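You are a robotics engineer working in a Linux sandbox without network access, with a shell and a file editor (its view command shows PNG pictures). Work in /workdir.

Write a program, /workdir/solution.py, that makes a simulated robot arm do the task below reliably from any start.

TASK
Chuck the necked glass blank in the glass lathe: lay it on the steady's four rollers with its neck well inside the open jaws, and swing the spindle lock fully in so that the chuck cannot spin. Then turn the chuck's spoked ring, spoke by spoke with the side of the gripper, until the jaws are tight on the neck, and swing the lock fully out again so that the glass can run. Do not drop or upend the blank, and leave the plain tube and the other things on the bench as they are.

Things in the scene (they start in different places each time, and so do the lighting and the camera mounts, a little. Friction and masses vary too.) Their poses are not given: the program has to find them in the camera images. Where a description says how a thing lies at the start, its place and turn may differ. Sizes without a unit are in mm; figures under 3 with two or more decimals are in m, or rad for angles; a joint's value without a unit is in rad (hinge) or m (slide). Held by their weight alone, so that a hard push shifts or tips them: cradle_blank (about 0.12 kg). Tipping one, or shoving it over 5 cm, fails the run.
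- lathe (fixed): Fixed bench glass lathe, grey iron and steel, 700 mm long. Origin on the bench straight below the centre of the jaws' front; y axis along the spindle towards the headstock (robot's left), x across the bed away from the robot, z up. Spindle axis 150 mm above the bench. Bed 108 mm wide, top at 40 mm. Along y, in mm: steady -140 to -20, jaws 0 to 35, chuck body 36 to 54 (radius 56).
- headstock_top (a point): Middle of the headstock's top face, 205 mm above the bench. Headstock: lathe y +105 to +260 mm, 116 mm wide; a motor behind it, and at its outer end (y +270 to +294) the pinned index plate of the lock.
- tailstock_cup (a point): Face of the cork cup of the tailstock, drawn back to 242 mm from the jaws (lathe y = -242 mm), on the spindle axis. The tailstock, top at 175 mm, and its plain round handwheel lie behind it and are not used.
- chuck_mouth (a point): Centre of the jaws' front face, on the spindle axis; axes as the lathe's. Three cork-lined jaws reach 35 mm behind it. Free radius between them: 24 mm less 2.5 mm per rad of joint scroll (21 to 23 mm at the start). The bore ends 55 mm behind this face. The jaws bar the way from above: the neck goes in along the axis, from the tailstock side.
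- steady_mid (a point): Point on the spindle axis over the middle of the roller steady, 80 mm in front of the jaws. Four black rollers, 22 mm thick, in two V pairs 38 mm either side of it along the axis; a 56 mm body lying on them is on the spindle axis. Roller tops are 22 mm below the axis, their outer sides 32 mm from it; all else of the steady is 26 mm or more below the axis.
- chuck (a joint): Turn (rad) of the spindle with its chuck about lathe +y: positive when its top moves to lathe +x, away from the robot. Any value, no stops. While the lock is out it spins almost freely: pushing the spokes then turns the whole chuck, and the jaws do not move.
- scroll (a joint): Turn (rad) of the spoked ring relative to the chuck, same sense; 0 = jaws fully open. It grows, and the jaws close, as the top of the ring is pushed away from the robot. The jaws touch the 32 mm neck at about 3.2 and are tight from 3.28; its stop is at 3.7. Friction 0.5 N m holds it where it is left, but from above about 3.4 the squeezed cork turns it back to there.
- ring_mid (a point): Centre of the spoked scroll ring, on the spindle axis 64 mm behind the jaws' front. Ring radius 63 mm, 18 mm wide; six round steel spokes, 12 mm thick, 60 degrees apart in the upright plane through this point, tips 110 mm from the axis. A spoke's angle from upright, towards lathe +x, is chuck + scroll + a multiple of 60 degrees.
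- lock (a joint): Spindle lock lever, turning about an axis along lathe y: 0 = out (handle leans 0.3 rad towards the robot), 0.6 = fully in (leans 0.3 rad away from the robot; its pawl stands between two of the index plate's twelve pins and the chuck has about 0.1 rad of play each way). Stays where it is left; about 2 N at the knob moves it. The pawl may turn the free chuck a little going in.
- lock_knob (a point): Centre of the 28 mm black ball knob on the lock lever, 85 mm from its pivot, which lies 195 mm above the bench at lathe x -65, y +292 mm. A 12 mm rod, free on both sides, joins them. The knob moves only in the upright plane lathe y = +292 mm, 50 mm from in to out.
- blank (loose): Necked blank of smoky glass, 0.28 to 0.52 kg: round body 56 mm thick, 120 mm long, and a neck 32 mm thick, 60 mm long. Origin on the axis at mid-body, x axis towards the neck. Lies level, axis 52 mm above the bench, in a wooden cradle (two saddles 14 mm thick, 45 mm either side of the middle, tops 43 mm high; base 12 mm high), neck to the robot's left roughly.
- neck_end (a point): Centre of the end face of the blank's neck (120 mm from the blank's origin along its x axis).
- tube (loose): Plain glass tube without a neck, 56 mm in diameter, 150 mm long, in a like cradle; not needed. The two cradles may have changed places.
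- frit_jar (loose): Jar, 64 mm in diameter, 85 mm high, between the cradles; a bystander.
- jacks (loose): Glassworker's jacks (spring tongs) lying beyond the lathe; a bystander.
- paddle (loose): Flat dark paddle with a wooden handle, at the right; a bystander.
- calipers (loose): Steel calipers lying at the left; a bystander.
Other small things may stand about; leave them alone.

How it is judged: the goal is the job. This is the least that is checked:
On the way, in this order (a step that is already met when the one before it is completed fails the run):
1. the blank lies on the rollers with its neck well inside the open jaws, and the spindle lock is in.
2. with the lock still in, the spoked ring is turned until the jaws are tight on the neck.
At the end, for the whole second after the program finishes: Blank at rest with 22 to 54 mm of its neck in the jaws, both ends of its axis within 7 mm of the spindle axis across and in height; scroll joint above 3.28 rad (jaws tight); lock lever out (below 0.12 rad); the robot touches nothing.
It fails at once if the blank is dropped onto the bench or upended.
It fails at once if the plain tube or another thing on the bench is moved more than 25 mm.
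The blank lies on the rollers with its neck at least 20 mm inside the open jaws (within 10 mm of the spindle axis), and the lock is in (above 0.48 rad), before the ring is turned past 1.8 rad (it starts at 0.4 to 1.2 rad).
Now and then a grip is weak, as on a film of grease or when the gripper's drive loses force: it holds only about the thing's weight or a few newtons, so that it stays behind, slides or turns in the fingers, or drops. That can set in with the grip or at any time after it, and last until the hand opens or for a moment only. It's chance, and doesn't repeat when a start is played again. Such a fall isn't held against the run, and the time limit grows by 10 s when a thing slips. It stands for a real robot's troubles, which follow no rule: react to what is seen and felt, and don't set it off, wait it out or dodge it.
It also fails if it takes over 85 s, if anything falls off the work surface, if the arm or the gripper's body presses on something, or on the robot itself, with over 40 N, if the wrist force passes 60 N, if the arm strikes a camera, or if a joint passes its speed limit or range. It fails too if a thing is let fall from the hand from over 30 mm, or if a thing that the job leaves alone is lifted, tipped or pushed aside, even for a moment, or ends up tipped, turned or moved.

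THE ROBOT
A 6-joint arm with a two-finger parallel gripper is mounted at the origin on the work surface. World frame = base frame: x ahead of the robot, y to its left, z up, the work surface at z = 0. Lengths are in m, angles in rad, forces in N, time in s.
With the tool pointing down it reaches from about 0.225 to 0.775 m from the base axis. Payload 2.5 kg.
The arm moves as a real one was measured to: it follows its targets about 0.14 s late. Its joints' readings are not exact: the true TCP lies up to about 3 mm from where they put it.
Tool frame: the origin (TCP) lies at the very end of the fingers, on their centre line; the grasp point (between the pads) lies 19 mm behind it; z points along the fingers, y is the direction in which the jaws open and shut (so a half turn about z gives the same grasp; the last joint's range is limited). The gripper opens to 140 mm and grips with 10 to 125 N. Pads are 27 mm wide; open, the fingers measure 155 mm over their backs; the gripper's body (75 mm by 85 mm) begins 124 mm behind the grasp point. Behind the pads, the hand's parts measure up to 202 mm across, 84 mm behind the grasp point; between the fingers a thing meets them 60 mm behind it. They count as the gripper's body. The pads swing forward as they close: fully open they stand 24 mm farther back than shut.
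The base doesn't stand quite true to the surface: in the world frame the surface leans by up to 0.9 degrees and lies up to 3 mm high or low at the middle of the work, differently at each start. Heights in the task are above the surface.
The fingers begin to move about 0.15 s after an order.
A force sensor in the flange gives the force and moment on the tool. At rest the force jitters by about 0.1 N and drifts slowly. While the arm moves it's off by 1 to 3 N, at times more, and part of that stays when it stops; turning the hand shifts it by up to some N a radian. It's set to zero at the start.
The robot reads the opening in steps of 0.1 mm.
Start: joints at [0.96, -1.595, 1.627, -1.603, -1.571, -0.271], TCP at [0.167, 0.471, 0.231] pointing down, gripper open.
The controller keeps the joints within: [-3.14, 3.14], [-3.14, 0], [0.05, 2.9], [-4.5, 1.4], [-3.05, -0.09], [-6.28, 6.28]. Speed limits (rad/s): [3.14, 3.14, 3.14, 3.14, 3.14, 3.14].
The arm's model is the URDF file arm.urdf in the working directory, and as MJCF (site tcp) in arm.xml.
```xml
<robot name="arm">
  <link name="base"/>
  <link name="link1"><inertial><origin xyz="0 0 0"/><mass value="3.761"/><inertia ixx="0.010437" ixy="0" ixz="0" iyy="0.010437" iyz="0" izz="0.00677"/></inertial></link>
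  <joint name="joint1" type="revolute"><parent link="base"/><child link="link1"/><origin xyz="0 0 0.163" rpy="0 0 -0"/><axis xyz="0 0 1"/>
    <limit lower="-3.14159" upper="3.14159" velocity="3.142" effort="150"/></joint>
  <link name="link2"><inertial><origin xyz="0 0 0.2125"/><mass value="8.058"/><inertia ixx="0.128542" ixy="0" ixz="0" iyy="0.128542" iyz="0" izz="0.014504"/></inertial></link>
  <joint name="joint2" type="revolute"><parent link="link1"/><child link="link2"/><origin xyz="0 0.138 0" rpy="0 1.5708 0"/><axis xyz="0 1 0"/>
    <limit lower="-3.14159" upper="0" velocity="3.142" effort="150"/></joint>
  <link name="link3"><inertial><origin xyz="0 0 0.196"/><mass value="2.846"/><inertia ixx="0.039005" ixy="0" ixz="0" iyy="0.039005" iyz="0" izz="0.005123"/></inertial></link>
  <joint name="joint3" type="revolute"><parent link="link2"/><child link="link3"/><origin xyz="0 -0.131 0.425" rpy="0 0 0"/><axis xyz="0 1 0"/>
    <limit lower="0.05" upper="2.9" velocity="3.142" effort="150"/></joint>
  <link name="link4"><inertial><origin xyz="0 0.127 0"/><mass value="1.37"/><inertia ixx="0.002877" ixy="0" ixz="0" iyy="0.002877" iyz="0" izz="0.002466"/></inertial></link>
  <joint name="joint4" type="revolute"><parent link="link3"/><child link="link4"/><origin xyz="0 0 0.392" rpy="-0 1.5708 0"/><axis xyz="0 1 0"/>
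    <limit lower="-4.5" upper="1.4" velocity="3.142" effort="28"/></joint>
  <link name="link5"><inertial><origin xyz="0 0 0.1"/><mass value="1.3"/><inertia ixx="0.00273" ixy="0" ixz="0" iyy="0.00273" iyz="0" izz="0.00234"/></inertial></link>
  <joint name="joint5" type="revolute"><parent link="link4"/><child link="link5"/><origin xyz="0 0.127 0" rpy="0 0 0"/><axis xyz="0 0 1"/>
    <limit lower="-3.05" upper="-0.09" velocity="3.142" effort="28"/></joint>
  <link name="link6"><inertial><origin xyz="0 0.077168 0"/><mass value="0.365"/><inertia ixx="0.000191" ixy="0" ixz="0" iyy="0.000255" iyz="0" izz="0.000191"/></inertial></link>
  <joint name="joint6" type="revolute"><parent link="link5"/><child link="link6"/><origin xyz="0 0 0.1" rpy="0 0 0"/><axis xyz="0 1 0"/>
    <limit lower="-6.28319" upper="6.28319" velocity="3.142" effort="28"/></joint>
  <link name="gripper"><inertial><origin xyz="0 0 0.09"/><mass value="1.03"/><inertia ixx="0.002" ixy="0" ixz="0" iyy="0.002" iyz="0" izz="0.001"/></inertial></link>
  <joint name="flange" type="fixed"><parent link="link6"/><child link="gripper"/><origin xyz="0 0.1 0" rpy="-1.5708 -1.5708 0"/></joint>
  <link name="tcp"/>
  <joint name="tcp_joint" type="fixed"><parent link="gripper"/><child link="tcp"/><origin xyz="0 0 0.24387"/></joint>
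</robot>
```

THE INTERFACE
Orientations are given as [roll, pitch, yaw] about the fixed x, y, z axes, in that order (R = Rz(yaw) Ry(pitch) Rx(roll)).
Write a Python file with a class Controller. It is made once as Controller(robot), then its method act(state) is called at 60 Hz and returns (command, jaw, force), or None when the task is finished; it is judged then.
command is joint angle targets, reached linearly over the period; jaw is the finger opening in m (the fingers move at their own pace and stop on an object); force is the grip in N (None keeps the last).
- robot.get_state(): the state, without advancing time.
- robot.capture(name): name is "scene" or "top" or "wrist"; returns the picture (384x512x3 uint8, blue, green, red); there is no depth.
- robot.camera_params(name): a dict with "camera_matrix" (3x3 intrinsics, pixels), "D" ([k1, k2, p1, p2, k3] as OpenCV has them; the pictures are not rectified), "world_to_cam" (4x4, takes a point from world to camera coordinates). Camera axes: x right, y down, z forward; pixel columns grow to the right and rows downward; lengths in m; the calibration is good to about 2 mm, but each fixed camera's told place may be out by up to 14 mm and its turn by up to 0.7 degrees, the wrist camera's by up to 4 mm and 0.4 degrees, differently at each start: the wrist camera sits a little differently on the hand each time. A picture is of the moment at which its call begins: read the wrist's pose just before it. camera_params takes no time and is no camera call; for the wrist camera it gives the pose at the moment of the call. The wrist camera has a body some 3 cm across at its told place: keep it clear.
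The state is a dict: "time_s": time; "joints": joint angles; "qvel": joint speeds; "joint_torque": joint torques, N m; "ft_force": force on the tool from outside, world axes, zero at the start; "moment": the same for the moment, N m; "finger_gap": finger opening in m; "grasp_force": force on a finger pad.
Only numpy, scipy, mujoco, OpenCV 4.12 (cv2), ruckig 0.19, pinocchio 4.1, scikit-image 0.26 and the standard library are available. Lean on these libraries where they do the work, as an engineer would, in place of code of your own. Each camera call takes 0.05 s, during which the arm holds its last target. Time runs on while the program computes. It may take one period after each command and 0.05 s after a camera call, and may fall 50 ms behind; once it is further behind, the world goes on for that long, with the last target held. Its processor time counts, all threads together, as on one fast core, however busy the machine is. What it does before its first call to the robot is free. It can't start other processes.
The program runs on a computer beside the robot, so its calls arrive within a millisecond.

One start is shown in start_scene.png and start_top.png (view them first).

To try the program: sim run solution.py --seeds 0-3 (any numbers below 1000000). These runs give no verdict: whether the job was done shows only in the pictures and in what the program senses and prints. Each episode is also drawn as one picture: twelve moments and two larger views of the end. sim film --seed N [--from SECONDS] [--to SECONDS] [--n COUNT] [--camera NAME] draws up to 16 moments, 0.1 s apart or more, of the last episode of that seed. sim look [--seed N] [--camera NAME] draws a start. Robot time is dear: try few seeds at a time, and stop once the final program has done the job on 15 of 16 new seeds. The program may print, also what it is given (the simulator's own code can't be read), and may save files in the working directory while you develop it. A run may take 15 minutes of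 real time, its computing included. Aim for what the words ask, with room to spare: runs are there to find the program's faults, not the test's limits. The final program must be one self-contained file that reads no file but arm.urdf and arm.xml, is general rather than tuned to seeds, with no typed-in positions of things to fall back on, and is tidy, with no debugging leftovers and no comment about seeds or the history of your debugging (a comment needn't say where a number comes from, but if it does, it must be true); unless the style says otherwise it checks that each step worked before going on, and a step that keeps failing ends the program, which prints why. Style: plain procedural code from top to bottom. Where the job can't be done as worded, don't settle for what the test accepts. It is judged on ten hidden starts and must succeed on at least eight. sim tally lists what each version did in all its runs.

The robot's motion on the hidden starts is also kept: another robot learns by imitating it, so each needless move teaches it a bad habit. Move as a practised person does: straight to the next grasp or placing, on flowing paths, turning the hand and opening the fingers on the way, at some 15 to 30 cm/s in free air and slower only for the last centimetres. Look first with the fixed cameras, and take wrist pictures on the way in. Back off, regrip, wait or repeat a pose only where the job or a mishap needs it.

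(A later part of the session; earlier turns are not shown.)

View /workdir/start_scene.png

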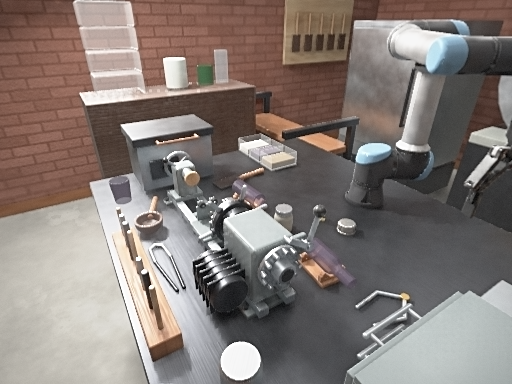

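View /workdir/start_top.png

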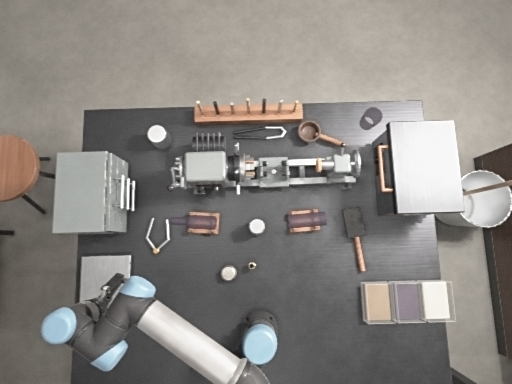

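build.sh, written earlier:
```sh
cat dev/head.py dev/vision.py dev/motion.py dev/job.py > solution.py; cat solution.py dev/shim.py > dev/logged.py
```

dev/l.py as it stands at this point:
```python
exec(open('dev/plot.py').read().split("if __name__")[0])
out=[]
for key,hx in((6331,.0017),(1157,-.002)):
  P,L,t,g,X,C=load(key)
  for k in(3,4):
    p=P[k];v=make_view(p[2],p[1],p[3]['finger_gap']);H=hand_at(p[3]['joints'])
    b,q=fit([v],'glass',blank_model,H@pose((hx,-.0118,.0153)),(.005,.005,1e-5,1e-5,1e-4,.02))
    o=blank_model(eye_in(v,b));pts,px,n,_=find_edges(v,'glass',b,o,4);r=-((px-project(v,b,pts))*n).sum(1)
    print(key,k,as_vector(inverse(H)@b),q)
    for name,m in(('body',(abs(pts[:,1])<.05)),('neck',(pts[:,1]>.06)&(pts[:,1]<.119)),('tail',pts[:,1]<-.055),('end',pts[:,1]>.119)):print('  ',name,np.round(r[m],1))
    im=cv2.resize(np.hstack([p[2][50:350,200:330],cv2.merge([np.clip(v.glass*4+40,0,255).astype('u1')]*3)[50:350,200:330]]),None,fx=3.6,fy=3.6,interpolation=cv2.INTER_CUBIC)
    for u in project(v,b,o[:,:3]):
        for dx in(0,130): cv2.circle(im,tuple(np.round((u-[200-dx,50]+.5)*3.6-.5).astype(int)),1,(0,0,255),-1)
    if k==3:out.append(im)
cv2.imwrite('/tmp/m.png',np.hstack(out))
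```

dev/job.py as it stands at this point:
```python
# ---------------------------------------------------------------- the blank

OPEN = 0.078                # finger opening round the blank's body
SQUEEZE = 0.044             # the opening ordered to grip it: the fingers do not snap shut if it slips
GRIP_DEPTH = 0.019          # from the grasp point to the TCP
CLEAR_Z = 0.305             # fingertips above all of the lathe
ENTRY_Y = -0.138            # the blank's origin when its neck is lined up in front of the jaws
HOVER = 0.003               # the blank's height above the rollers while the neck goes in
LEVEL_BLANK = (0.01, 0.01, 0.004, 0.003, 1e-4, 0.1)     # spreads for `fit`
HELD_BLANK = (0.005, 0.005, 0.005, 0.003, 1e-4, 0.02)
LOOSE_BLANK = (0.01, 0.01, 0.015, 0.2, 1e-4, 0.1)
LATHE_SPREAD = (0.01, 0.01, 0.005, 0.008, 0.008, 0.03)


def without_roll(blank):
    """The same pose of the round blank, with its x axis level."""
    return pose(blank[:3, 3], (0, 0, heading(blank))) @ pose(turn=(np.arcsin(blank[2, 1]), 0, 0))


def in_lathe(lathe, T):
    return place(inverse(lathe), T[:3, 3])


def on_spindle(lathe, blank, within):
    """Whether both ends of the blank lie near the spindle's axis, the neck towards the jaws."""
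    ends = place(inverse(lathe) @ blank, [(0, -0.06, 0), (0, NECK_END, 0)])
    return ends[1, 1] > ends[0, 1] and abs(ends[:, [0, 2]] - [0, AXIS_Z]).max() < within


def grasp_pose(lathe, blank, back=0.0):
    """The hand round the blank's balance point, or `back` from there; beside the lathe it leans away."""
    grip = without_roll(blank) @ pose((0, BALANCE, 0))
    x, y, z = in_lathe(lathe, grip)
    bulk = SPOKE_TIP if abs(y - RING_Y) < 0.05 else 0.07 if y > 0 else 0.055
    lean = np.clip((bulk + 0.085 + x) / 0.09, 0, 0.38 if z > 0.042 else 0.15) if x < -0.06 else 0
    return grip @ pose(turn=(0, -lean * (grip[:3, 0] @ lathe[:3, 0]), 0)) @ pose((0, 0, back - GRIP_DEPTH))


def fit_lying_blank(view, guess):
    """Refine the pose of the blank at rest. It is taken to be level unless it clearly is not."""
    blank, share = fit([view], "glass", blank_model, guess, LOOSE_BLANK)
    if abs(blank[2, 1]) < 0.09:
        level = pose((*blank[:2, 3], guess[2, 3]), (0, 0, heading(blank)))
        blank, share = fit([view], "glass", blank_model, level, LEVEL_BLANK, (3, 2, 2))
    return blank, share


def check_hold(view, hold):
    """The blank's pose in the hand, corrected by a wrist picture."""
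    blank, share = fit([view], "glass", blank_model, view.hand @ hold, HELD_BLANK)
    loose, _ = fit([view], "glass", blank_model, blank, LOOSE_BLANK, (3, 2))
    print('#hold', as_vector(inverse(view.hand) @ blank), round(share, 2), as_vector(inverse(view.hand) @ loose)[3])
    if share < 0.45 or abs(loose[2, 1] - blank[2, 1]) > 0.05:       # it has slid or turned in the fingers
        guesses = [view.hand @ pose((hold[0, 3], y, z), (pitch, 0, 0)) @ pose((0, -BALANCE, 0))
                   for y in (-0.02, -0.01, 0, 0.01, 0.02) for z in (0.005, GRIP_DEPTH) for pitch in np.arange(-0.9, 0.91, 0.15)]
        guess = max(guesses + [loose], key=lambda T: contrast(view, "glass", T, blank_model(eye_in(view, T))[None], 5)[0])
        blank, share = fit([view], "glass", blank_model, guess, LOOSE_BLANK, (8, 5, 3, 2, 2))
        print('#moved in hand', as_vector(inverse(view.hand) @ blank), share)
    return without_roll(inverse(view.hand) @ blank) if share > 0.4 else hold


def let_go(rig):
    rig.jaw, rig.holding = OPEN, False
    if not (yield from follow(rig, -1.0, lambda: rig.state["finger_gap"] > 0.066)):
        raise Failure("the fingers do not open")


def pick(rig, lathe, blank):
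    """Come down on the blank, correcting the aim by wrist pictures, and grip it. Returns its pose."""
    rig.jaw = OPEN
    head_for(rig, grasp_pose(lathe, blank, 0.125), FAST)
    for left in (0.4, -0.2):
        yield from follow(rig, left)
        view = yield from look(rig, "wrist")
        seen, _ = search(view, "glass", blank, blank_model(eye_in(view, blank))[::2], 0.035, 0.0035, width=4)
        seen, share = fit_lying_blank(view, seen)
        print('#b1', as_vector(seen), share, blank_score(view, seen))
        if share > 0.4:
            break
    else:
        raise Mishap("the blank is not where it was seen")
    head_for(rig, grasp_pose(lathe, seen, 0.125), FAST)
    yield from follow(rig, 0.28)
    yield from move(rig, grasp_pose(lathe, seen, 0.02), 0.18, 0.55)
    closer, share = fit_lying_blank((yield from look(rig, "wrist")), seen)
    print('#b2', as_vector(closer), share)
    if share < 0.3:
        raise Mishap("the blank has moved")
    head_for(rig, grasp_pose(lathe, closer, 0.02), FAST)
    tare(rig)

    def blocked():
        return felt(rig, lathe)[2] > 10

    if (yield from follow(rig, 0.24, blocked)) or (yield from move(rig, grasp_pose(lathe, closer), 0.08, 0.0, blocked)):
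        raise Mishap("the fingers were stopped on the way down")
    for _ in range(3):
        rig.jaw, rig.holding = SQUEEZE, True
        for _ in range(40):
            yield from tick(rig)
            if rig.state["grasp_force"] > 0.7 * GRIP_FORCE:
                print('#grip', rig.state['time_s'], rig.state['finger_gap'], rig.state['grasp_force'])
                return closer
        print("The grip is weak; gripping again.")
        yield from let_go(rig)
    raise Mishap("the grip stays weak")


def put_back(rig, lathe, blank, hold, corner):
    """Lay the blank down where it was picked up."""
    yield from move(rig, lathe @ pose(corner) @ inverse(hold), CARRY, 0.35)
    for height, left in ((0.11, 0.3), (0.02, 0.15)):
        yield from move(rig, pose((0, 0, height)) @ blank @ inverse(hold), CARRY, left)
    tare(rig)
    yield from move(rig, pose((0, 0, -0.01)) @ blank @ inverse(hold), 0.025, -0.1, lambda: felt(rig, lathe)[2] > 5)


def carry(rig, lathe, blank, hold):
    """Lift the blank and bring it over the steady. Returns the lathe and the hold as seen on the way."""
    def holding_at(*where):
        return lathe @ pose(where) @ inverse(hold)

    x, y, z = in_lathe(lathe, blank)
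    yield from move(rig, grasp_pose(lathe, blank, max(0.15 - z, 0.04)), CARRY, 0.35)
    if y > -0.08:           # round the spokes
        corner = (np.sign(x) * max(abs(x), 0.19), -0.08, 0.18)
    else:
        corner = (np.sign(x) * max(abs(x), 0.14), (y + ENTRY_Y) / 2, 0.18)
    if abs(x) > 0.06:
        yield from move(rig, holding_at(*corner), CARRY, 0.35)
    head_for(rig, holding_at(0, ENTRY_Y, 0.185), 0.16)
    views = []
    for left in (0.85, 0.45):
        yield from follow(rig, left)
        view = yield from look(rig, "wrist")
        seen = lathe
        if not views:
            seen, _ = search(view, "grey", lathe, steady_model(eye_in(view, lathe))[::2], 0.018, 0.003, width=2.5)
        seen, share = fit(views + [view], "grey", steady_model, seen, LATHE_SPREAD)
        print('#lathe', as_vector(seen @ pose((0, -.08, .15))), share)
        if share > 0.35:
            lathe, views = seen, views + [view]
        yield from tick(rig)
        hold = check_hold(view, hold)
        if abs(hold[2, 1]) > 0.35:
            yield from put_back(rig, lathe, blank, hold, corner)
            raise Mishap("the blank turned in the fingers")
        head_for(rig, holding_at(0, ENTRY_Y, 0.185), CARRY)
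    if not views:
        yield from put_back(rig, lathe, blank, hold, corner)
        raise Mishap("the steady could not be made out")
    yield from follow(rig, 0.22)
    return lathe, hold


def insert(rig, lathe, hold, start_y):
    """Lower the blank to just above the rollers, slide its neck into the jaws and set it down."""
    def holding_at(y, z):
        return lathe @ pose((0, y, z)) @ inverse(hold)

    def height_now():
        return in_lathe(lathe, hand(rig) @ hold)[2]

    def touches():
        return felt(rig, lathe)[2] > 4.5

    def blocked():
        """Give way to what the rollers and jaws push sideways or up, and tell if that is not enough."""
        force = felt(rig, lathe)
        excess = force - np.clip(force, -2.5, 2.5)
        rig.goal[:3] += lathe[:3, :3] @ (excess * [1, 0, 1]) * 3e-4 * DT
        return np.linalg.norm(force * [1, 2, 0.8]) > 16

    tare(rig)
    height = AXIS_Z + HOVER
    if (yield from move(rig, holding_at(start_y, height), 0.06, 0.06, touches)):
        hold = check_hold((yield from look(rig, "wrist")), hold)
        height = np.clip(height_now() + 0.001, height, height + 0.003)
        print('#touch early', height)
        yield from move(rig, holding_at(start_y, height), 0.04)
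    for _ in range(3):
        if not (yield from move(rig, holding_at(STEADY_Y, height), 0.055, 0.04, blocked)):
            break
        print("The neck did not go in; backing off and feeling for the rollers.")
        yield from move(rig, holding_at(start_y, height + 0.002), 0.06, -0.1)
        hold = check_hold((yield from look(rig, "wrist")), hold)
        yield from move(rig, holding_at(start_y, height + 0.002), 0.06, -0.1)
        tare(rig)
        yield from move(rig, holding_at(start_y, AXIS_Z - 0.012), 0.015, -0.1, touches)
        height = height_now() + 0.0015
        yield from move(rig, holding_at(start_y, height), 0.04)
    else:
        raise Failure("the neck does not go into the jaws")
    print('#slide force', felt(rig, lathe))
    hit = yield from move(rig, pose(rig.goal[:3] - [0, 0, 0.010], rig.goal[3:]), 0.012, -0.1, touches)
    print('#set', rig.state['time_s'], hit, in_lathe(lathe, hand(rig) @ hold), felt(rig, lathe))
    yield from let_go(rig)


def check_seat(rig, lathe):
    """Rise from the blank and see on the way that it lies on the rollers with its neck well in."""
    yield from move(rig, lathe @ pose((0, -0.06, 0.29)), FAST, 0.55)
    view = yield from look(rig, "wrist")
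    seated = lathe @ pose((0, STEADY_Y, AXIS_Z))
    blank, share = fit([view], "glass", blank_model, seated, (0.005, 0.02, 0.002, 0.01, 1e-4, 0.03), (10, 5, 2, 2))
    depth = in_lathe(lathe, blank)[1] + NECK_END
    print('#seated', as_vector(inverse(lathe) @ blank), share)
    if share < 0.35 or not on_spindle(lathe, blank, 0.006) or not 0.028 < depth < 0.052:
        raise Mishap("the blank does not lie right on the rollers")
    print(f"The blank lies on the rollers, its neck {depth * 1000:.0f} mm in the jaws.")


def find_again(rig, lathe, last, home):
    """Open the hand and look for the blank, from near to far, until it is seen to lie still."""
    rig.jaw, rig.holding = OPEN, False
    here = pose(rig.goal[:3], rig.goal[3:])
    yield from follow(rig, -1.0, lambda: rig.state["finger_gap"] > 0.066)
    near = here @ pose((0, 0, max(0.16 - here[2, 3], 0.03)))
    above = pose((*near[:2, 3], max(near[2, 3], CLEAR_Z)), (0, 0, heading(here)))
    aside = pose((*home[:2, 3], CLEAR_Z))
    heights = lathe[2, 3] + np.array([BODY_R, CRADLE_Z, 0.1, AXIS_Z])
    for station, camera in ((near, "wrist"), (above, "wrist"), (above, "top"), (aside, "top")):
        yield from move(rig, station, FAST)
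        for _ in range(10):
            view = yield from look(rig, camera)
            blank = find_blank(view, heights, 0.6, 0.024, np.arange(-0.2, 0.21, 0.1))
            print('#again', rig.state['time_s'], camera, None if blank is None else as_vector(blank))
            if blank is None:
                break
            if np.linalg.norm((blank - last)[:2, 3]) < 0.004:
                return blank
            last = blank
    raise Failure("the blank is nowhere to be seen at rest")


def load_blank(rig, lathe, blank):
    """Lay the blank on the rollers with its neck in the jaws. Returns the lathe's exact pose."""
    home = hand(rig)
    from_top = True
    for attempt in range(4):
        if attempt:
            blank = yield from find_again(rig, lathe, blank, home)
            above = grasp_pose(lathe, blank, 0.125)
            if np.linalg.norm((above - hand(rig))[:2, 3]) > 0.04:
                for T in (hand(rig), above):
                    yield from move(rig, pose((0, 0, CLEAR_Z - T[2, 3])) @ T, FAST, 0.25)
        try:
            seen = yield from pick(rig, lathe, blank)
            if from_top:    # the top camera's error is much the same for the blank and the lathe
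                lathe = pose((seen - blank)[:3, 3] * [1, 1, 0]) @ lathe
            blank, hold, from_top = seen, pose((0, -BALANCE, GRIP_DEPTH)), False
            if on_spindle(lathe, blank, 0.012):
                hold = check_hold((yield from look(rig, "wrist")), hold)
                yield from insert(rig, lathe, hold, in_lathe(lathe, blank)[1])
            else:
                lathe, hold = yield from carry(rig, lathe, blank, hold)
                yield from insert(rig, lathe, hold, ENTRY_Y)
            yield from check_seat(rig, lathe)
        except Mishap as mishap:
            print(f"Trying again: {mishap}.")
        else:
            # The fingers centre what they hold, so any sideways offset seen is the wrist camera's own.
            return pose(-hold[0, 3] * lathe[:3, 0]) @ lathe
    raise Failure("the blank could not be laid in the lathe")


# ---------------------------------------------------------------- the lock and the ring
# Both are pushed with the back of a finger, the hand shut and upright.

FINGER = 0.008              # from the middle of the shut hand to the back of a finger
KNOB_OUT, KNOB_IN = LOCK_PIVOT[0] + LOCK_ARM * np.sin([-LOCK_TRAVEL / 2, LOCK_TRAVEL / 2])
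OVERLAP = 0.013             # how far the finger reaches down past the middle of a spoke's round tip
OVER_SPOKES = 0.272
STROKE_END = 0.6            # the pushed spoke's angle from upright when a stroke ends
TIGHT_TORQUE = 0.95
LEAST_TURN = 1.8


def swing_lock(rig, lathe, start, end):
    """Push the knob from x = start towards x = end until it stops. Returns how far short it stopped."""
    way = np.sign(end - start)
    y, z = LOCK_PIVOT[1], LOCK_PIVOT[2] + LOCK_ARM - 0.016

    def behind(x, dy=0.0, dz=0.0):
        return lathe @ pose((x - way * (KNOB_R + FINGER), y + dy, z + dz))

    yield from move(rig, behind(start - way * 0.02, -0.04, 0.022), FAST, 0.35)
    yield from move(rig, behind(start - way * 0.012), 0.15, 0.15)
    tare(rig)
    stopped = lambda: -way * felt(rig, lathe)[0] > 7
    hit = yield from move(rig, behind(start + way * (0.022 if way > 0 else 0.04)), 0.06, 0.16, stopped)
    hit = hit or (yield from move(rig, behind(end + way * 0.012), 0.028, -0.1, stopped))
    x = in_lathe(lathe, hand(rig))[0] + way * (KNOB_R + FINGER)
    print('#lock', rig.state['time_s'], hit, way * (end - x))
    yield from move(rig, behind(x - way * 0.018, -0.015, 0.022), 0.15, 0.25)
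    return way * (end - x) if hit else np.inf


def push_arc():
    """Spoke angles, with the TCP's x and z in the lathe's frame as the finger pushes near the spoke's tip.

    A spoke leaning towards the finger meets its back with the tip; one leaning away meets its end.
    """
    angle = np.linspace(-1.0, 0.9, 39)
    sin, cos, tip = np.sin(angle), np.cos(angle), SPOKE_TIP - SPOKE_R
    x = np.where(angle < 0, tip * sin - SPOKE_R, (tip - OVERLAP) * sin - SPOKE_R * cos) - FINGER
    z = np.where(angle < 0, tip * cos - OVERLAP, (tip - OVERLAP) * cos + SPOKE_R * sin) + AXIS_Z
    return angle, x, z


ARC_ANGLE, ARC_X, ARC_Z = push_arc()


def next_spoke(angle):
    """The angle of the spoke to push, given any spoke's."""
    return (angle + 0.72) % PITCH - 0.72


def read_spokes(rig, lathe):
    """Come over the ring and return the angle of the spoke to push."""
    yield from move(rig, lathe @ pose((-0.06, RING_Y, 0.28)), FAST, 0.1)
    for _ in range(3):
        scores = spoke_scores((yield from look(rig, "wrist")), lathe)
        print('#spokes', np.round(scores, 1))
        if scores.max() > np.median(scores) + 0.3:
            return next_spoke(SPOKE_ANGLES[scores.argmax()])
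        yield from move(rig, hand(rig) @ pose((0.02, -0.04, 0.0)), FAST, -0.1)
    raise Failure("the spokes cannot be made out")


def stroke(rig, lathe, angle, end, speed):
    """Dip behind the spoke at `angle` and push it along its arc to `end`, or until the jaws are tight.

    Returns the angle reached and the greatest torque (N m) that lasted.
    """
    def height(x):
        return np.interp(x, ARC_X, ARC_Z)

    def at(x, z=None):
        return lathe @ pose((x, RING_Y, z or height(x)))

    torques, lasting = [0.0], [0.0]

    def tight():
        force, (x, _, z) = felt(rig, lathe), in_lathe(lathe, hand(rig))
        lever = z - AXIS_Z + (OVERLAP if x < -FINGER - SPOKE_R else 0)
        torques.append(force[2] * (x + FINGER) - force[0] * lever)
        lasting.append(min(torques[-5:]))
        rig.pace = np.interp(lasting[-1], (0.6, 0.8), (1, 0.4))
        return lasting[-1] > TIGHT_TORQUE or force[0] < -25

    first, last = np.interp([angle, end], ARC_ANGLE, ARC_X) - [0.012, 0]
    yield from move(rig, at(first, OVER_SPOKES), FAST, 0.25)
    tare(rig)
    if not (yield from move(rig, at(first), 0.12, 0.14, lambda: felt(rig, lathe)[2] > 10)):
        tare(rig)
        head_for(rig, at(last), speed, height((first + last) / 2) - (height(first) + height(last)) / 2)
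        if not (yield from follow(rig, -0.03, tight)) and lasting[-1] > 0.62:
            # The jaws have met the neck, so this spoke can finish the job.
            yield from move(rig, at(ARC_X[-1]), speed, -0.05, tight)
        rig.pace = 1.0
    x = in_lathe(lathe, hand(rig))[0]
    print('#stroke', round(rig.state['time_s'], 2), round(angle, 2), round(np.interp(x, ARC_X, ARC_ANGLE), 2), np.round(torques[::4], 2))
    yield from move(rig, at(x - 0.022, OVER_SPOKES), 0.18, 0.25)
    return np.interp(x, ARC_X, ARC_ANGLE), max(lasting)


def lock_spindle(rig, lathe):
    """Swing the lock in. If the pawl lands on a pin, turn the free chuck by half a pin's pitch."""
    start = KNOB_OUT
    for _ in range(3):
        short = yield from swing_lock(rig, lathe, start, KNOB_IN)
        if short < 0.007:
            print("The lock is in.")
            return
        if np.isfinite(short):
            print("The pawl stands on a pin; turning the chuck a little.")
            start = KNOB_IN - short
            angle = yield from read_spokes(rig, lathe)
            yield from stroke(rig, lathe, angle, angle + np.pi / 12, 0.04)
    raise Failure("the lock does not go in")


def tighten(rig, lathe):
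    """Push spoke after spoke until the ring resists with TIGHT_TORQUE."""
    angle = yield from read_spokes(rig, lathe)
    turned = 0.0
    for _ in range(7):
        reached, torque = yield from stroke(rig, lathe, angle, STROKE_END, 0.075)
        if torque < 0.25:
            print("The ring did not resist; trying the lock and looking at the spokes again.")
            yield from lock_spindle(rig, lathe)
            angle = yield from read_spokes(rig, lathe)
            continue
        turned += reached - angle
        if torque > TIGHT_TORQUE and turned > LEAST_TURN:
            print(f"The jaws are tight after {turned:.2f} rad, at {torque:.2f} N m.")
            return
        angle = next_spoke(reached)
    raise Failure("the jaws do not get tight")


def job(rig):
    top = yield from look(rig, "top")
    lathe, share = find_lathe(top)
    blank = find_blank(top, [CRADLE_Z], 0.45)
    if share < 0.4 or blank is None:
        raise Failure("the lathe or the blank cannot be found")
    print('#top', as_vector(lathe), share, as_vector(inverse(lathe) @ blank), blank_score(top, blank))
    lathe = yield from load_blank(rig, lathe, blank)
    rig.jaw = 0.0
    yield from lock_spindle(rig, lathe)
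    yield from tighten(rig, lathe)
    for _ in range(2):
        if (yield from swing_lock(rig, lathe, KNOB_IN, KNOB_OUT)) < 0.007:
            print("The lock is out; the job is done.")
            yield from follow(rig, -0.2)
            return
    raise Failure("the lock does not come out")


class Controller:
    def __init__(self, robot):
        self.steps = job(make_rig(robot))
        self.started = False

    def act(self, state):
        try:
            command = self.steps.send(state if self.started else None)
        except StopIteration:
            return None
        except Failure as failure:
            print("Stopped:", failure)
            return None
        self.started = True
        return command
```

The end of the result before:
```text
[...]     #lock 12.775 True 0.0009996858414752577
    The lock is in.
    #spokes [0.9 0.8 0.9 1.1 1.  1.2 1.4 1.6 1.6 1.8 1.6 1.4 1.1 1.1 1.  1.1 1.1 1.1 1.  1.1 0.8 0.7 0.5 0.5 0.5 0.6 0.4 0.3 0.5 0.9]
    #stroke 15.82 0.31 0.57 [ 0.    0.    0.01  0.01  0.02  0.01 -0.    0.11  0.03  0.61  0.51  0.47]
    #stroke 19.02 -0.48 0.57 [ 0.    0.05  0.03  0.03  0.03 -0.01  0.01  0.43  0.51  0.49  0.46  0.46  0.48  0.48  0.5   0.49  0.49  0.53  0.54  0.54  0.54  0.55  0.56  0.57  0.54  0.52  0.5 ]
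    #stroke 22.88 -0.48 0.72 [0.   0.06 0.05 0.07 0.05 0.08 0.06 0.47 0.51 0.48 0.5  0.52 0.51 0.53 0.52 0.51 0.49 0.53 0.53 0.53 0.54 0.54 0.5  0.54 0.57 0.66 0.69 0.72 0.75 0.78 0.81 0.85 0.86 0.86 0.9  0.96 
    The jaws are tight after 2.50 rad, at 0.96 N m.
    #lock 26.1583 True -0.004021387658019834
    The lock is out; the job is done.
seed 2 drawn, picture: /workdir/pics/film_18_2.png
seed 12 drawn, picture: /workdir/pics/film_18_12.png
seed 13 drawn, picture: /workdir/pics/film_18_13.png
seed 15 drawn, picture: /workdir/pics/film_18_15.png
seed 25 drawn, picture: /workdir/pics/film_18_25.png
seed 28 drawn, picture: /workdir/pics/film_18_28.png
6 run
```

```bash
cd /workdir; python3 dev/plot.py 26522; cat > dev/l.py <<'E'
exec(open('dev/plot.py').read().split("if __name__")[0])
for key in (41374,26522,41978,28614,18732,23649):
    P,L,t,g,X,C=load(key);F=g('ft_force');M=g('moment');gf=g('grasp_force');tg=t[np.argmax(gf>30)]
    a=(t>tg-1.3)&(t<tg-.15);b=(t>tg+.35)&(t<tg+3.2);c=abs(t-tg-.1)<.25
    print(key,'approach dM',np.ptp(M[a],axis=0)[:2]/.335,'grip',np.ptp(F[c],axis=0),'carry',np.ptp(M[b],axis=0)[:2]/.335)
    # last pushes: force along x against travel
    ax=unit(X[np.argmin(abs(t-t[-1]+5))]-X[0]*0)
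    fx=-M[:,1]/.335;m=(t>t[-1]-8.5)&(t<t[-1]-5)
    print(np.round(np.c_[X[m,0]*1000,fx[m],F[m,2]][::9].T,1))
E
python3 dev/l.py
```

View /tmp/p.png

View /workdir/pics/film_18_25.png

```text
41374 approach dM [0.4847 0.5387] grip [ 6.5634  4.7909 18.863 ] carry [1.3383 1.6349]
[[584.9 596.3 607.6 618.5 626.9 628.8 625.8 616.3 605.9 589.2 560.3 532.6 519.9 517.5 517.3 518.4 526.2 536.4 547.5 558.8 570.1 581.3 592.6 603.9]
 [ -5.6  -4.7  -3.9  -4.5  -4.4  -5.1   0.2  -0.2   0.1   0.3  -0.1  -0.5  -0.4  -0.1  -0.   -0.3  -0.2  -6.   -6.4  -6.2  -5.6  -5.8  -4.9  -4.1]
 [  7.6   7.6   6.7   4.5   2.7   1.4  -1.1  -0.5  -0.1  -0.1   0.6  -0.9   0.8   0.2  -0.3  -0.9  -0.8   0.2   4.4   6.2   6.4   6.9   7.4   7.8]]
26522 approach dM [0.4552 0.7164] grip [ 3.6326  1.7841 14.6289] carry [1.649  2.3946]
[[610.3 621.5 632.7 643.3 648.8 648.9 643.5 633.6 621.5 598.7 567.9 546.1 539.4 538.4 538.2 542.  551.5 562.1 573.4 584.7 596.  607.3 618.6 629.9]
 [ -4.9  -4.   -3.1  -3.   -2.8  -0.9   0.3   0.    0.3   0.2  -0.2  -0.5  -0.2  -0.   -0.   -0.2  -4.   -7.   -6.9  -5.9  -5.4  -5.2  -4.4  -3.6]
 [  7.1   7.1   8.6   6.8   6.2  -0.6  -1.4   0.5   0.6  -1.3  -0.8   0.9   0.7   0.8  -0.6  -0.1  -2.3   5.1   7.6   7.    5.9   5.9   7.8   6.7]]
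41978 approach dM [0.398  0.3403] grip [12.0846  6.4251 20.5854] carry [2.0008 2.2235]
[[651.9 663.1 674.3 685.5 696.2 702.1 702.3 696.9 687.  675.  652.3 621.5 599.5 592.7 591.5 591.2 595.  604.7 615.2 626.5 637.8 649.1 660.3 671.7]
 [ -5.6  -5.2  -4.3  -3.4  -3.4  -3.   -1.2   0.2   0.    0.3   0.3  -0.2  -0.4  -0.2  -0.    0.   -0.1  -3.6  -6.9  -7.   -6.1  -5.4  -5.4  -4.5]
 [  5.4   6.1   7.5   7.9   6.8   5.3   0.3  -0.9  -1.1   0.3  -1.2  -1.3   0.5   0.5   0.5  -1.4  -0.1  -1.4   3.8   6.4   6.5   6.1   6.3   9. ]]
28614 approach dM [0.6613 0.479 ] grip [16.9871  3.6298 20.1048] carry [1.1116 2.6725]
[[530.  531.6 540.  550.2 561.5 572.8 584.  595.2 606.5 617.9 628.9 638.4 641.2 639.5 631.2 621.  606.9 580.2 550.6 534.3 530.6 530.1 530.5 536.8]
 [  0.   -0.3   0.   -6.9  -7.3  -6.5  -5.5  -5.5  -4.6  -3.8  -3.7  -3.4  -3.8   0.2   0.    0.    0.3   0.1  -0.4  -0.3  -0.1  -0.1  -0.2  -0. ]
 [  0.4  -0.3  -0.6   3.8   7.2   7.5   5.5   6.9   7.7   7.5   6.3   5.5   4.   -0.5  -0.3  -0.1   1.6   0.9   1.2   1.3   0.1   0.9  -0.2   0.1]]
18732 approach dM [0.3122 0.9071] grip [ 8.9015  2.2239 19.9411] carry [1.3473 4.4234]
[[482.8 482.1 483.6 492.  502.2 513.5 524.9 536.1 547.4 558.7 570.1 581.2 590.7 593.5 591.8 583.9 574.1 560.1 533.3 503.6 487.2 483.1 482.3 482.3]
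 [  0.1   0.2  -0.1   0.2  -6.6  -7.8  -6.5  -5.4  -5.8  -4.9  -3.9  -3.9  -3.6  -4.1   0.5   0.1   0.2   0.5   0.2  -0.3  -0.3   0.1   0.1   0. ]
 [  1.3  -0.9  -0.2   0.5   3.6   8.4   7.6   6.1   7.2   8.6   8.    5.8   4.1   5.    0.2  -1.1  -0.1   0.3  -1.7   1.8   1.9   0.9   0.8   0.1]]
23649 approach dM [0.475  0.4918] grip [11.2908  4.2293 17.6725] carry [1.4097 1.7365]
[[644.9 656.2 667.5 678.5 687.4 689.7 687.4 678.5 668.2 652.9 625.1 596.2 581.8 578.8 578.6 579.3 586.3 596.4 607.5 618.8 630.  641.2 652.5 663.8]
 [ -5.7  -4.8  -3.9  -4.1  -3.8  -4.4   0.1  -0.1   0.    0.3  -0.1  -0.5  -0.4  -0.1  -0.1  -0.3  -0.2  -5.6  -6.9  -6.8  -5.6  -5.9  -5.1  -4.2]
 [  6.    7.6   8.6   5.2   4.2   3.3  -1.2  -1.3  -0.1   0.2  -1.8   0.2   1.2   0.9   0.2   0.2  -0.6   0.8   6.    7.8   6.    6.8   8.1   8.9]]
```

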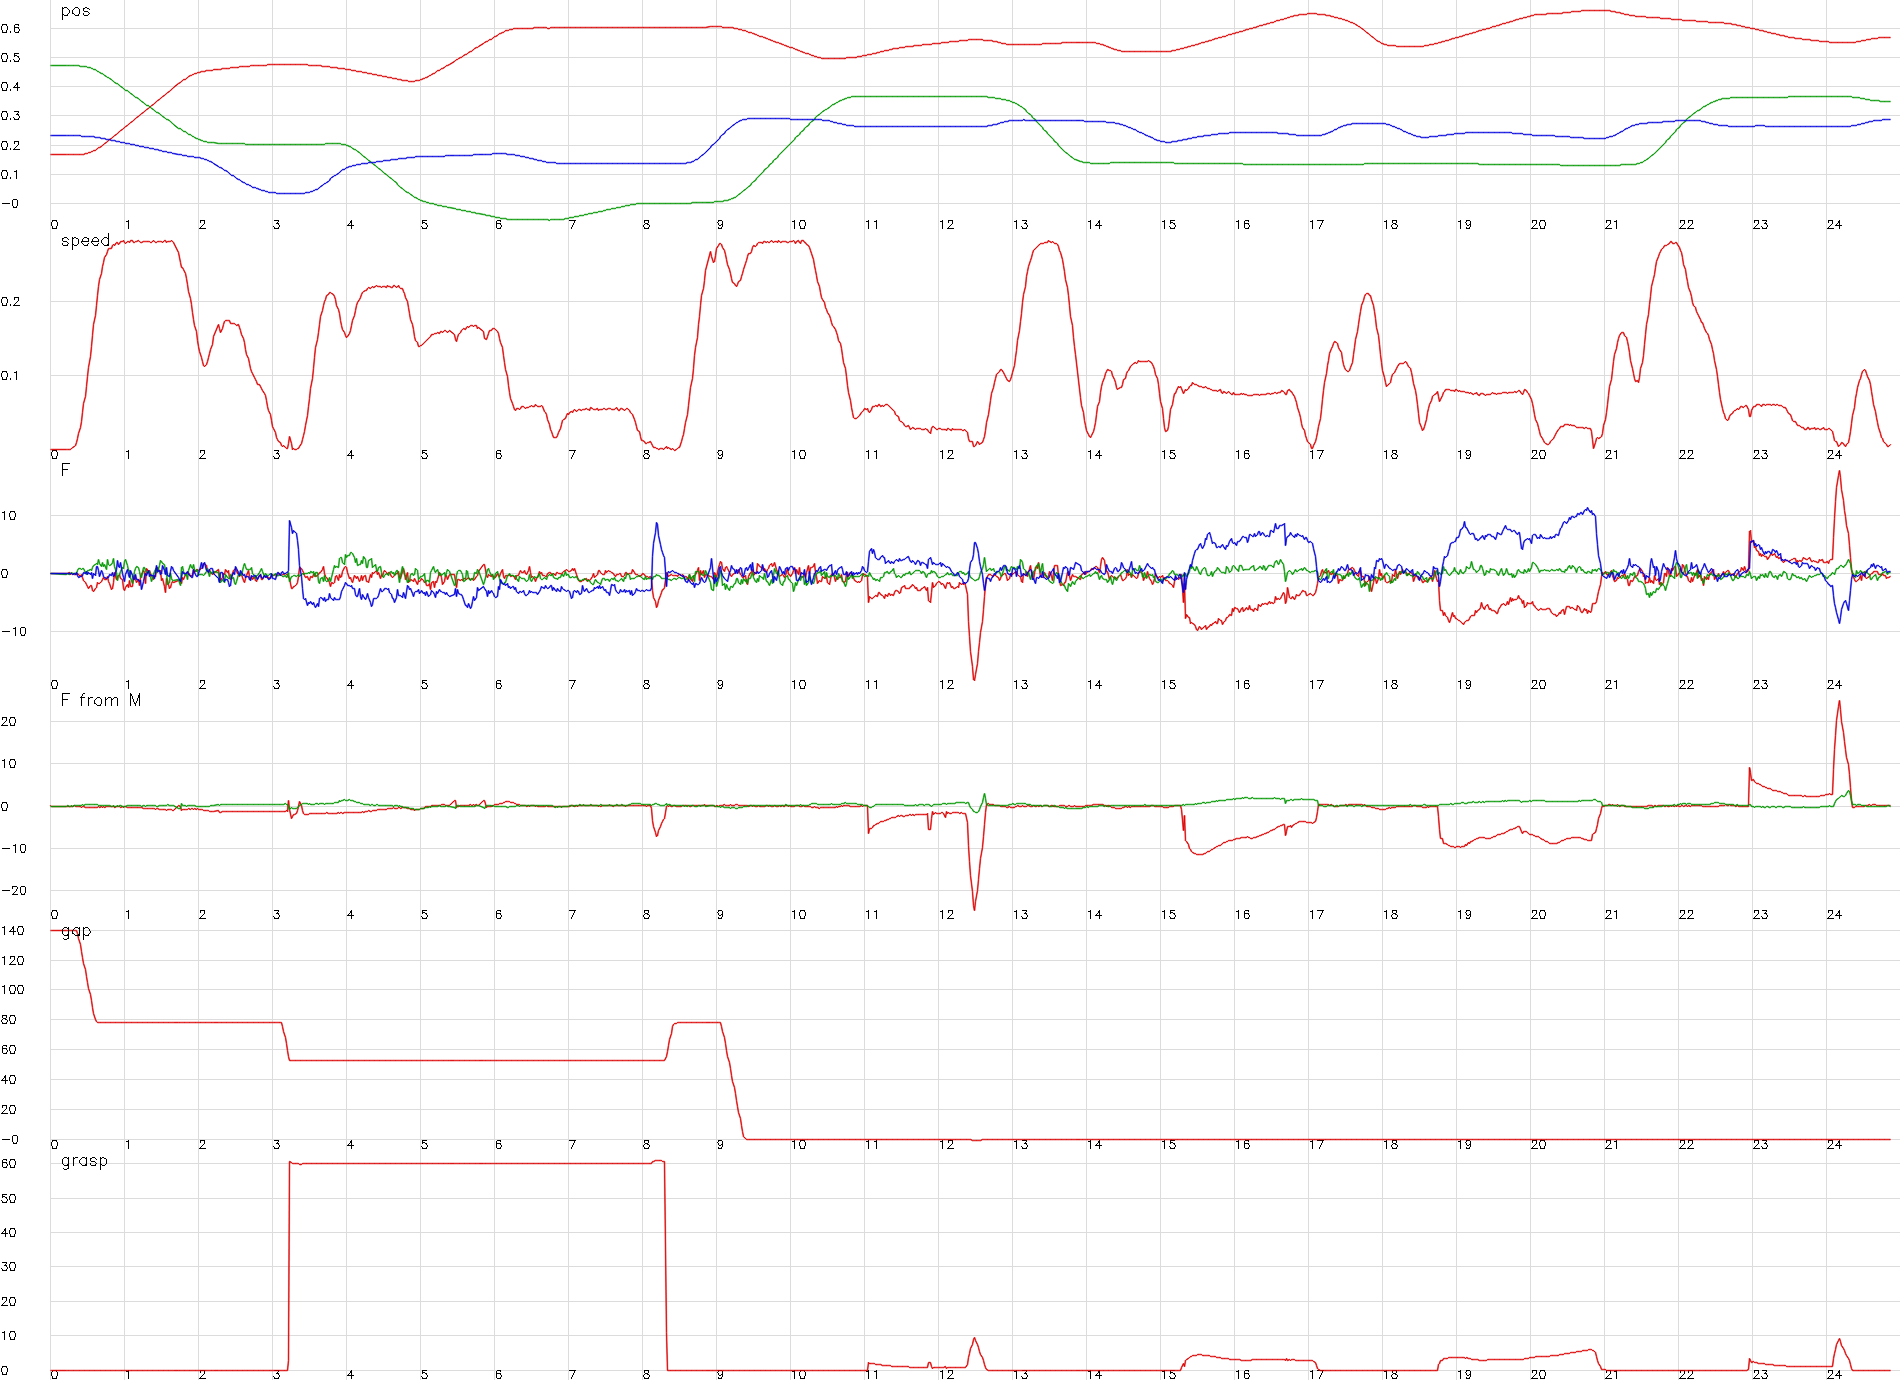

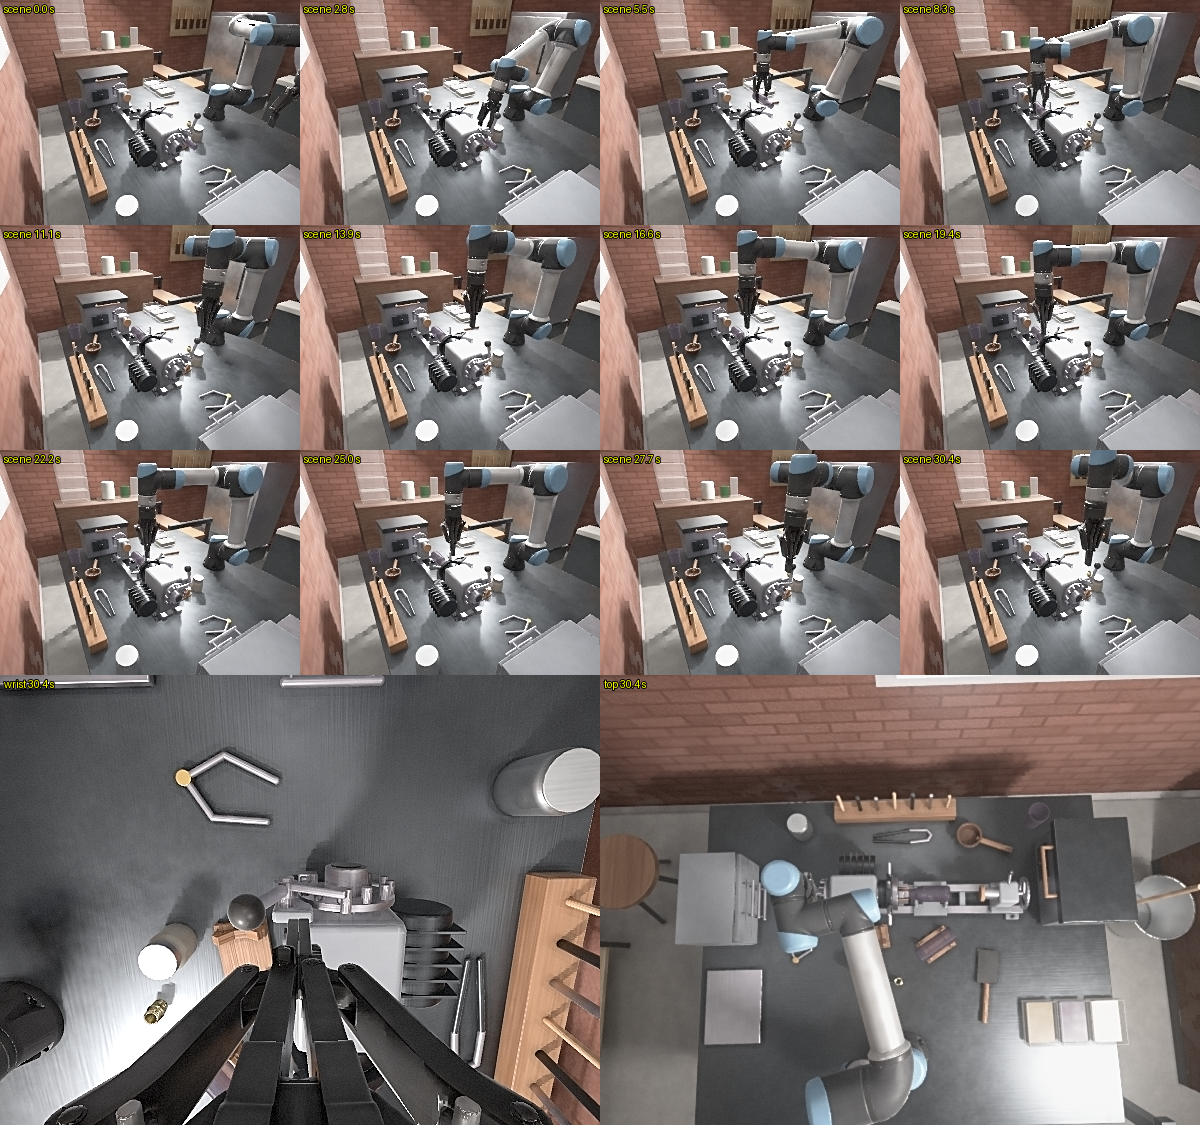

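```bash
cd /workdir; python3 - <<'E'
s=open('dev/job.py').read()
s=s.replace('''    stopped = lambda: -way * felt(rig, lathe)[0] > 7
    hit = yield from move(rig, behind(start + way * (0.022 if way > 0 else 0.04)), 0.06, 0.16, stopped)
    hit = hit or (yield from move(rig, behind(end + way * 0.012), 0.028, -0.1, stopped))
''','''    free_to = max(start, KNOB_OUT + 0.022) if way > 0 else end + 0.010      # short of the pins, or of the stop
    hit = yield from move(rig, behind(free_to - way * 0.004 * (start != KNOB_OUT and way > 0)), 0.06, 0.16, lambda: -way * felt(rig, lathe)[0] > 11)
    hit = hit or (yield from move(rig, behind(end + way * 0.012), 0.028, -0.1, lambda: -way * felt(rig, lathe)[0] > 7))
''')
s=s.replace('''    free_to = max(start, KNOB_OUT + 0.022) if way > 0 else end + 0.010      # short of the pins, or of the stop
    hit = yield from move(rig, behind(free_to - way * 0.004 * (start != KNOB_OUT and way > 0)), 0.06, 0.16,''','''    free_to = KNOB_OUT + (0.022 if way > 0 else 0.010)      # short of the pins, or of the stop
    hit = yield from move(rig, behind(free_to), 0.06, 0.16,''')
s=s.replace("TIGHT_TORQUE = 0.95","TIGHT_TORQUE = 0.9").replace("angle + np.pi / 12, 0.04","angle + 0.3, 0.04").replace("    start = KNOB_OUT\n    for _ in range(3):","    start = KNOB_OUT\n    for _ in range(4):")
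s=s.replace("        print('#spokes'","        scores = (np.roll(scores, 1) + scores + np.roll(scores, -1)) / 3\n        print('#spokes'").replace("np.median(scores) + 0.3","np.median(scores) + 0.25")
open('dev/job.py','w').write(s)
E
cat > dev/fault.py <<'E'

_L=Controller
WHEN={41374:0.0,26522:0.22,28614:3.0,23649:4.2,18732:1.3,41978:3.85}
class Controller:
    def __init__(s,robot):
        s.c=_L(robot);s.t0=None;s.when=WHEN[int(abs(np.array(robot.camera_params('top')['world_to_cam'])[0,3])*1e6)];s.done=False
    def act(s,st):
        c=s.c.act(st)
        if c is None: return c
        if c[1]==0: print('ok, stop test');return None
        if s.t0 is None and st['grasp_force']>40: s.t0=st['time_s']
        if s.t0 and not s.done and st['time_s']>=s.t0+s.when:
            if st['time_s']>s.t0+s.when+(0.45 if s.when==0 else 0.25): s.done=True
            return c[0],0.066,c[2]
        return c
E
sh dev/build.sh; cat dev/logged.py dev/fault.py > dev/faulty.py; sim run dev/faulty.py --seeds 2,12,15,25,28 | cut -c1-210
```

```text
seed 2: ran (13.42 s, 0.15 s of it while the program computed)
  peaks (forces smoothed over 0.04 s; joint_speed as a share of its limit): {'wrist_N': 8.85, 'joint_speed': 0.24}
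  printed:
    key 41374
    #top [ 0.5956  0.0282 -0.      0.     -0.     -0.0705] 0.8697183098591549 [-0.195   0.1417  0.0518 -0.      0.     -0.1688] 0.7845466136932373
    #b1 [ 0.4047  0.1743  0.0519  0.     -0.     -0.2454] 0.5625 1.0
    #b2 [ 0.4041  0.1757  0.0515 -0.0001  0.     -0.2442] 0.7222222222222222
    #grip 3.2 0.05346000000000001 59.72692787647247
    Trying again: the blank slipped out of the fingers.
    #again 4.7167 wrist [ 0.4062  0.1752  0.0515 -0.0001  0.     -0.2519]
    #b1 [ 0.4065  0.175   0.0524 -0.      0.     -0.2502] 0.6666666666666666 1.0
    #b2 [ 0.4062  0.1752  0.0515 -0.0001  0.     -0.2478] 0.7333333333333333
    #grip 6.3167 0.05346000000000001 59.69198405742645
    #lathe [ 0.5826 -0.0562  0.1489  0.0017 -0.0074 -0.0807] 0.6737588652482269
    #hold [ 0.0012 -0.0121  0.0184  0.0003 -0.     -0.0069] 0.7 0.01883144233275997
    #lathe [ 0.5832 -0.0565  0.1472  0.004  -0.0115 -0.0732] 0.594306049822064
    #hold [ 0.0014 -0.0121  0.0184  0.0005 -0.     -0.0053] 0.81 0.01515806970318009
    #slide force [0.0028 0.1895 1.8998]
    #set 11.3667 True [-0.0002 -0.08    0.1512] [-1.2766  0.1717  5.459 ]
    #seated [-0.0012 -0.0815  0.1505  0.0019 -0.     -0.003 ] 0.5666666666666667
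    The blank lies on the rollers, its neck 39 mm in the jaws.
    ok, stop test
seed 12: ran (13.42 s, 0.15 s of it while the program computed)
  peaks (forces smoothed over 0.04 s; joint_speed as a share of its limit): {'wrist_N': 7.89, 'joint_speed': 0.26}
  printed:
    key 26522
    #top [ 0.6054  0.0786 -0.      0.     -0.     -0.0477] 0.7711267605633803 [-0.1422  0.1169  0.0516 -0.      0.     -0.2356] 0.9014431953430175
    #b1 [ 0.4692  0.1903  0.0507 -0.      0.     -0.2869] 0.703125 1.0
    #b2 [ 0.4686  0.1913  0.0526 -0.0003  0.     -0.2872] 0.7888888888888889
    #grip 3.25 0.05319600000000001 60.76243758201599
    Trying again: the blank slipped out of the fingers.
    #again 4.7833 wrist [ 0.466   0.1932  0.044   0.     -0.     -0.2948]
    #b1 [ 0.4653  0.1926  0.0487 -0.0002  0.     -0.2922] 0.6444444444444445 1.0
    #b2 [ 0.4646  0.1922  0.0525 -0.0003  0.     -0.294 ] 0.7555555555555555
    #grip 6.45 0.05319600000000001 60.502445697784424
    #lathe [ 0.6031 -0.0108  0.1547 -0.0056 -0.0021 -0.056 ] 0.65
    #hold [-0.     -0.0119  0.0195  0.0003  0.      0.0012] 0.73 -0.0396528718279578
    #lathe [ 0.6033 -0.0107  0.1536 -0.0082 -0.0047 -0.0553] 0.7025089605734767
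    #hold [-0.0002 -0.0117  0.0193  0.0004  0.     -0.0001] 0.64 0.006683139088123041
    #slide force [-0.0913  0.2092  0.0211]
    #set 11.3667 True [-0.0002 -0.0801  0.1514] [-2.3259  0.0615  5.3927]
    #seated [-0.0011 -0.0811  0.1503  0.001   0.     -0.0013] 0.5555555555555556
    The blank lies on the rollers, its neck 39 mm in the jaws.
    ok, stop test
seed 15: ran (13.52 s, 0.14 s of it while the program computed)
  peaks (forces smoothed over 0.04 s; joint_speed as a share of its limit): {'wrist_N': 18.95, 'joint_speed': 0.33}
  printed:
    key 28614
    #top [ 0.5968  0.0135 -0.      0.      0.     -0.0719] 0.7359154929577465 [-0.1267 -0.2174  0.0515 -0.     -0.      0.1098] 0.7588614463806153
    #b1 [ 0.4548 -0.2053  0.0473 -0.     -0.      0.0461] 0.7714285714285715 0.9611200332641602
    #b2 [ 0.4528 -0.1998  0.0466 -0.0002 -0.      0.0413] 0.7
    #grip 4.4083 0.05332800000000001 60.073097348213196
    #lathe [ 0.5898 -0.0691  0.1503  0.0026 -0.003  -0.0817] 0.61875
    #hold [-0.0031 -0.0107  0.0207  0.0002  0.      0.0036] 0.69 0.009927929857367816
    #lathe [ 0.5897 -0.0693  0.1494  0.005  -0.0089 -0.0807] 0.5613496932515337
    #hold [-0.0031 -0.0107  0.021   0.0005  0.      0.0037] 0.67 0.010223582981660565
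    The neck did not go in; backing off and feeling for the rollers.
    #hold [-0.0029 -0.0107  0.0165  0.0004  0.      0.001 ] 0.31 -0.026903050582612463
    #moved in hand [-0.0043 -0.0186  0.0218 -0.0824 -0.002  -0.0131] 0.5
    #slide force [-2.4496 -1.9253  4.7473]
    #set 11.4917 True [-0.0003 -0.0842  0.1562] [-2.4535 -1.868   4.8031]
    #seated [-0.0011 -0.0887  0.152  -0.0005 -0.      0.0049] 0.6111111111111112
    The blank lies on the rollers, its neck 31 mm in the jaws.
    ok, stop test
seed 25: stopped at 8.94 s: the arm or the gripper's body pressed on something with over 40 N (gripper body on chuck_c0) (8.94 s, 0.34 s of it while the program computed)
  peaks (forces smoothed over 0.04 s; joint_speed as a share of its limit): {'wrist_N': 74.69, 'joint_speed': 0.37}
  printed:
    key 18732
    #top [ 0.5379 -0.0223 -0.      0.      0.     -0.0143] 0.7007042253521126 [-0.1382  0.1363  0.0521 -0.     -0.      0.139 ] 0.8049850463867188
    #b1 [ 0.4148  0.1187  0.0514 -0.     -0.      0.12  ] 0.7076923076923077 1.0
    #b2 [ 0.4143  0.1195  0.053  -0.0001 -0.      0.1214] 0.6555555555555556
    #grip 3.4583 0.05319600000000001 61.13952934741974
    Trying again: the blank slipped out of the fingers.
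    #again 6.0583 wrist [ 0.4655  0.0085  0.0257 -0.      0.     -0.0825]
    #again 6.2333 wrist [ 0.4658  0.0084  0.025   0.     -0.     -0.0791]
    #b1 [ 0.465   0.0086  0.0273 -0.0002  0.     -0.0818] 0.7 0.8537038803100586
    #b2 [ 0.465   0.0087  0.0293 -0.0001  0.     -0.0806] 0.6555555555555556
seed 28: ran (13.49 s, 0.12 s of it while the program computed)
  peaks (forces smoothed over 0.04 s; joint_speed as a share of its limit): {'wrist_N': 40.61, 'joint_speed': 0.39}
  printed:
    key 23649
    #top [ 0.6422  0.0852 -0.      0.      0.     -0.0617] 0.778169014084507 [-0.2378  0.1533  0.0519  0.      0.      0.4713] 0.9241489410400391
    #b1 [ 0.421   0.2416  0.0507 -0.0001 -0.      0.4001] 0.703125 1.0
    #b2 [ 0.4195  0.2427  0.0524 -0.0001 -0.      0.4001] 0.6111111111111112
    #grip 3.0083 0.05346000000000001 59.85735297203064
    #lathe [ 0.6402 -0.0064  0.153  -0.0025 -0.0091 -0.0872] 0.723404255319149
    #hold [-0.0007 -0.0126  0.018  -0.     -0.      0.0004] 0.78 0.0009497768097103749
    #lathe [ 0.6405 -0.0066  0.152  -0.0026 -0.0134 -0.0834] 0.6725978647686833
    #hold [-0.0008 -0.0125  0.0183  0.0001  0.     -0.0002] 0.75 0.00555170219287917
    The neck did not go in; backing off and feeling for the rollers.
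    #hold [-0.0004 -0.0125  0.0183  0.0001  0.     -0.0007] 0.2 0.00034699362176769964
    #moved in hand [-0.001  -0.0239  0.0205 -0.2299  0.001   0.0069] 0.7380952380952381
    #slide force [-1.3876 -0.6963  2.6307]
    #set 11.475 True [-0.0002 -0.0808  0.1558] [-1.7513 -1.0077  4.5366]
    #seated [-0.0001 -0.0807  0.1507  0.0012 -0.      0.0002] 0.6888888888888889
    The blank lies on the rollers, its neck 39 mm in the jaws.
    ok, stop test
seed 2 drawn, picture: /workdir/pics/film_23_2.png
seed 12 drawn, picture: /workdir/pics/film_23_12.png
seed 15 drawn, picture: /workdir/pics/film_23_15.png
seed 25 drawn, picture: /workdir/pics/film_23_25.png
seed 28 drawn, picture: /workdir/pics/film_23_28.png
5 run
```

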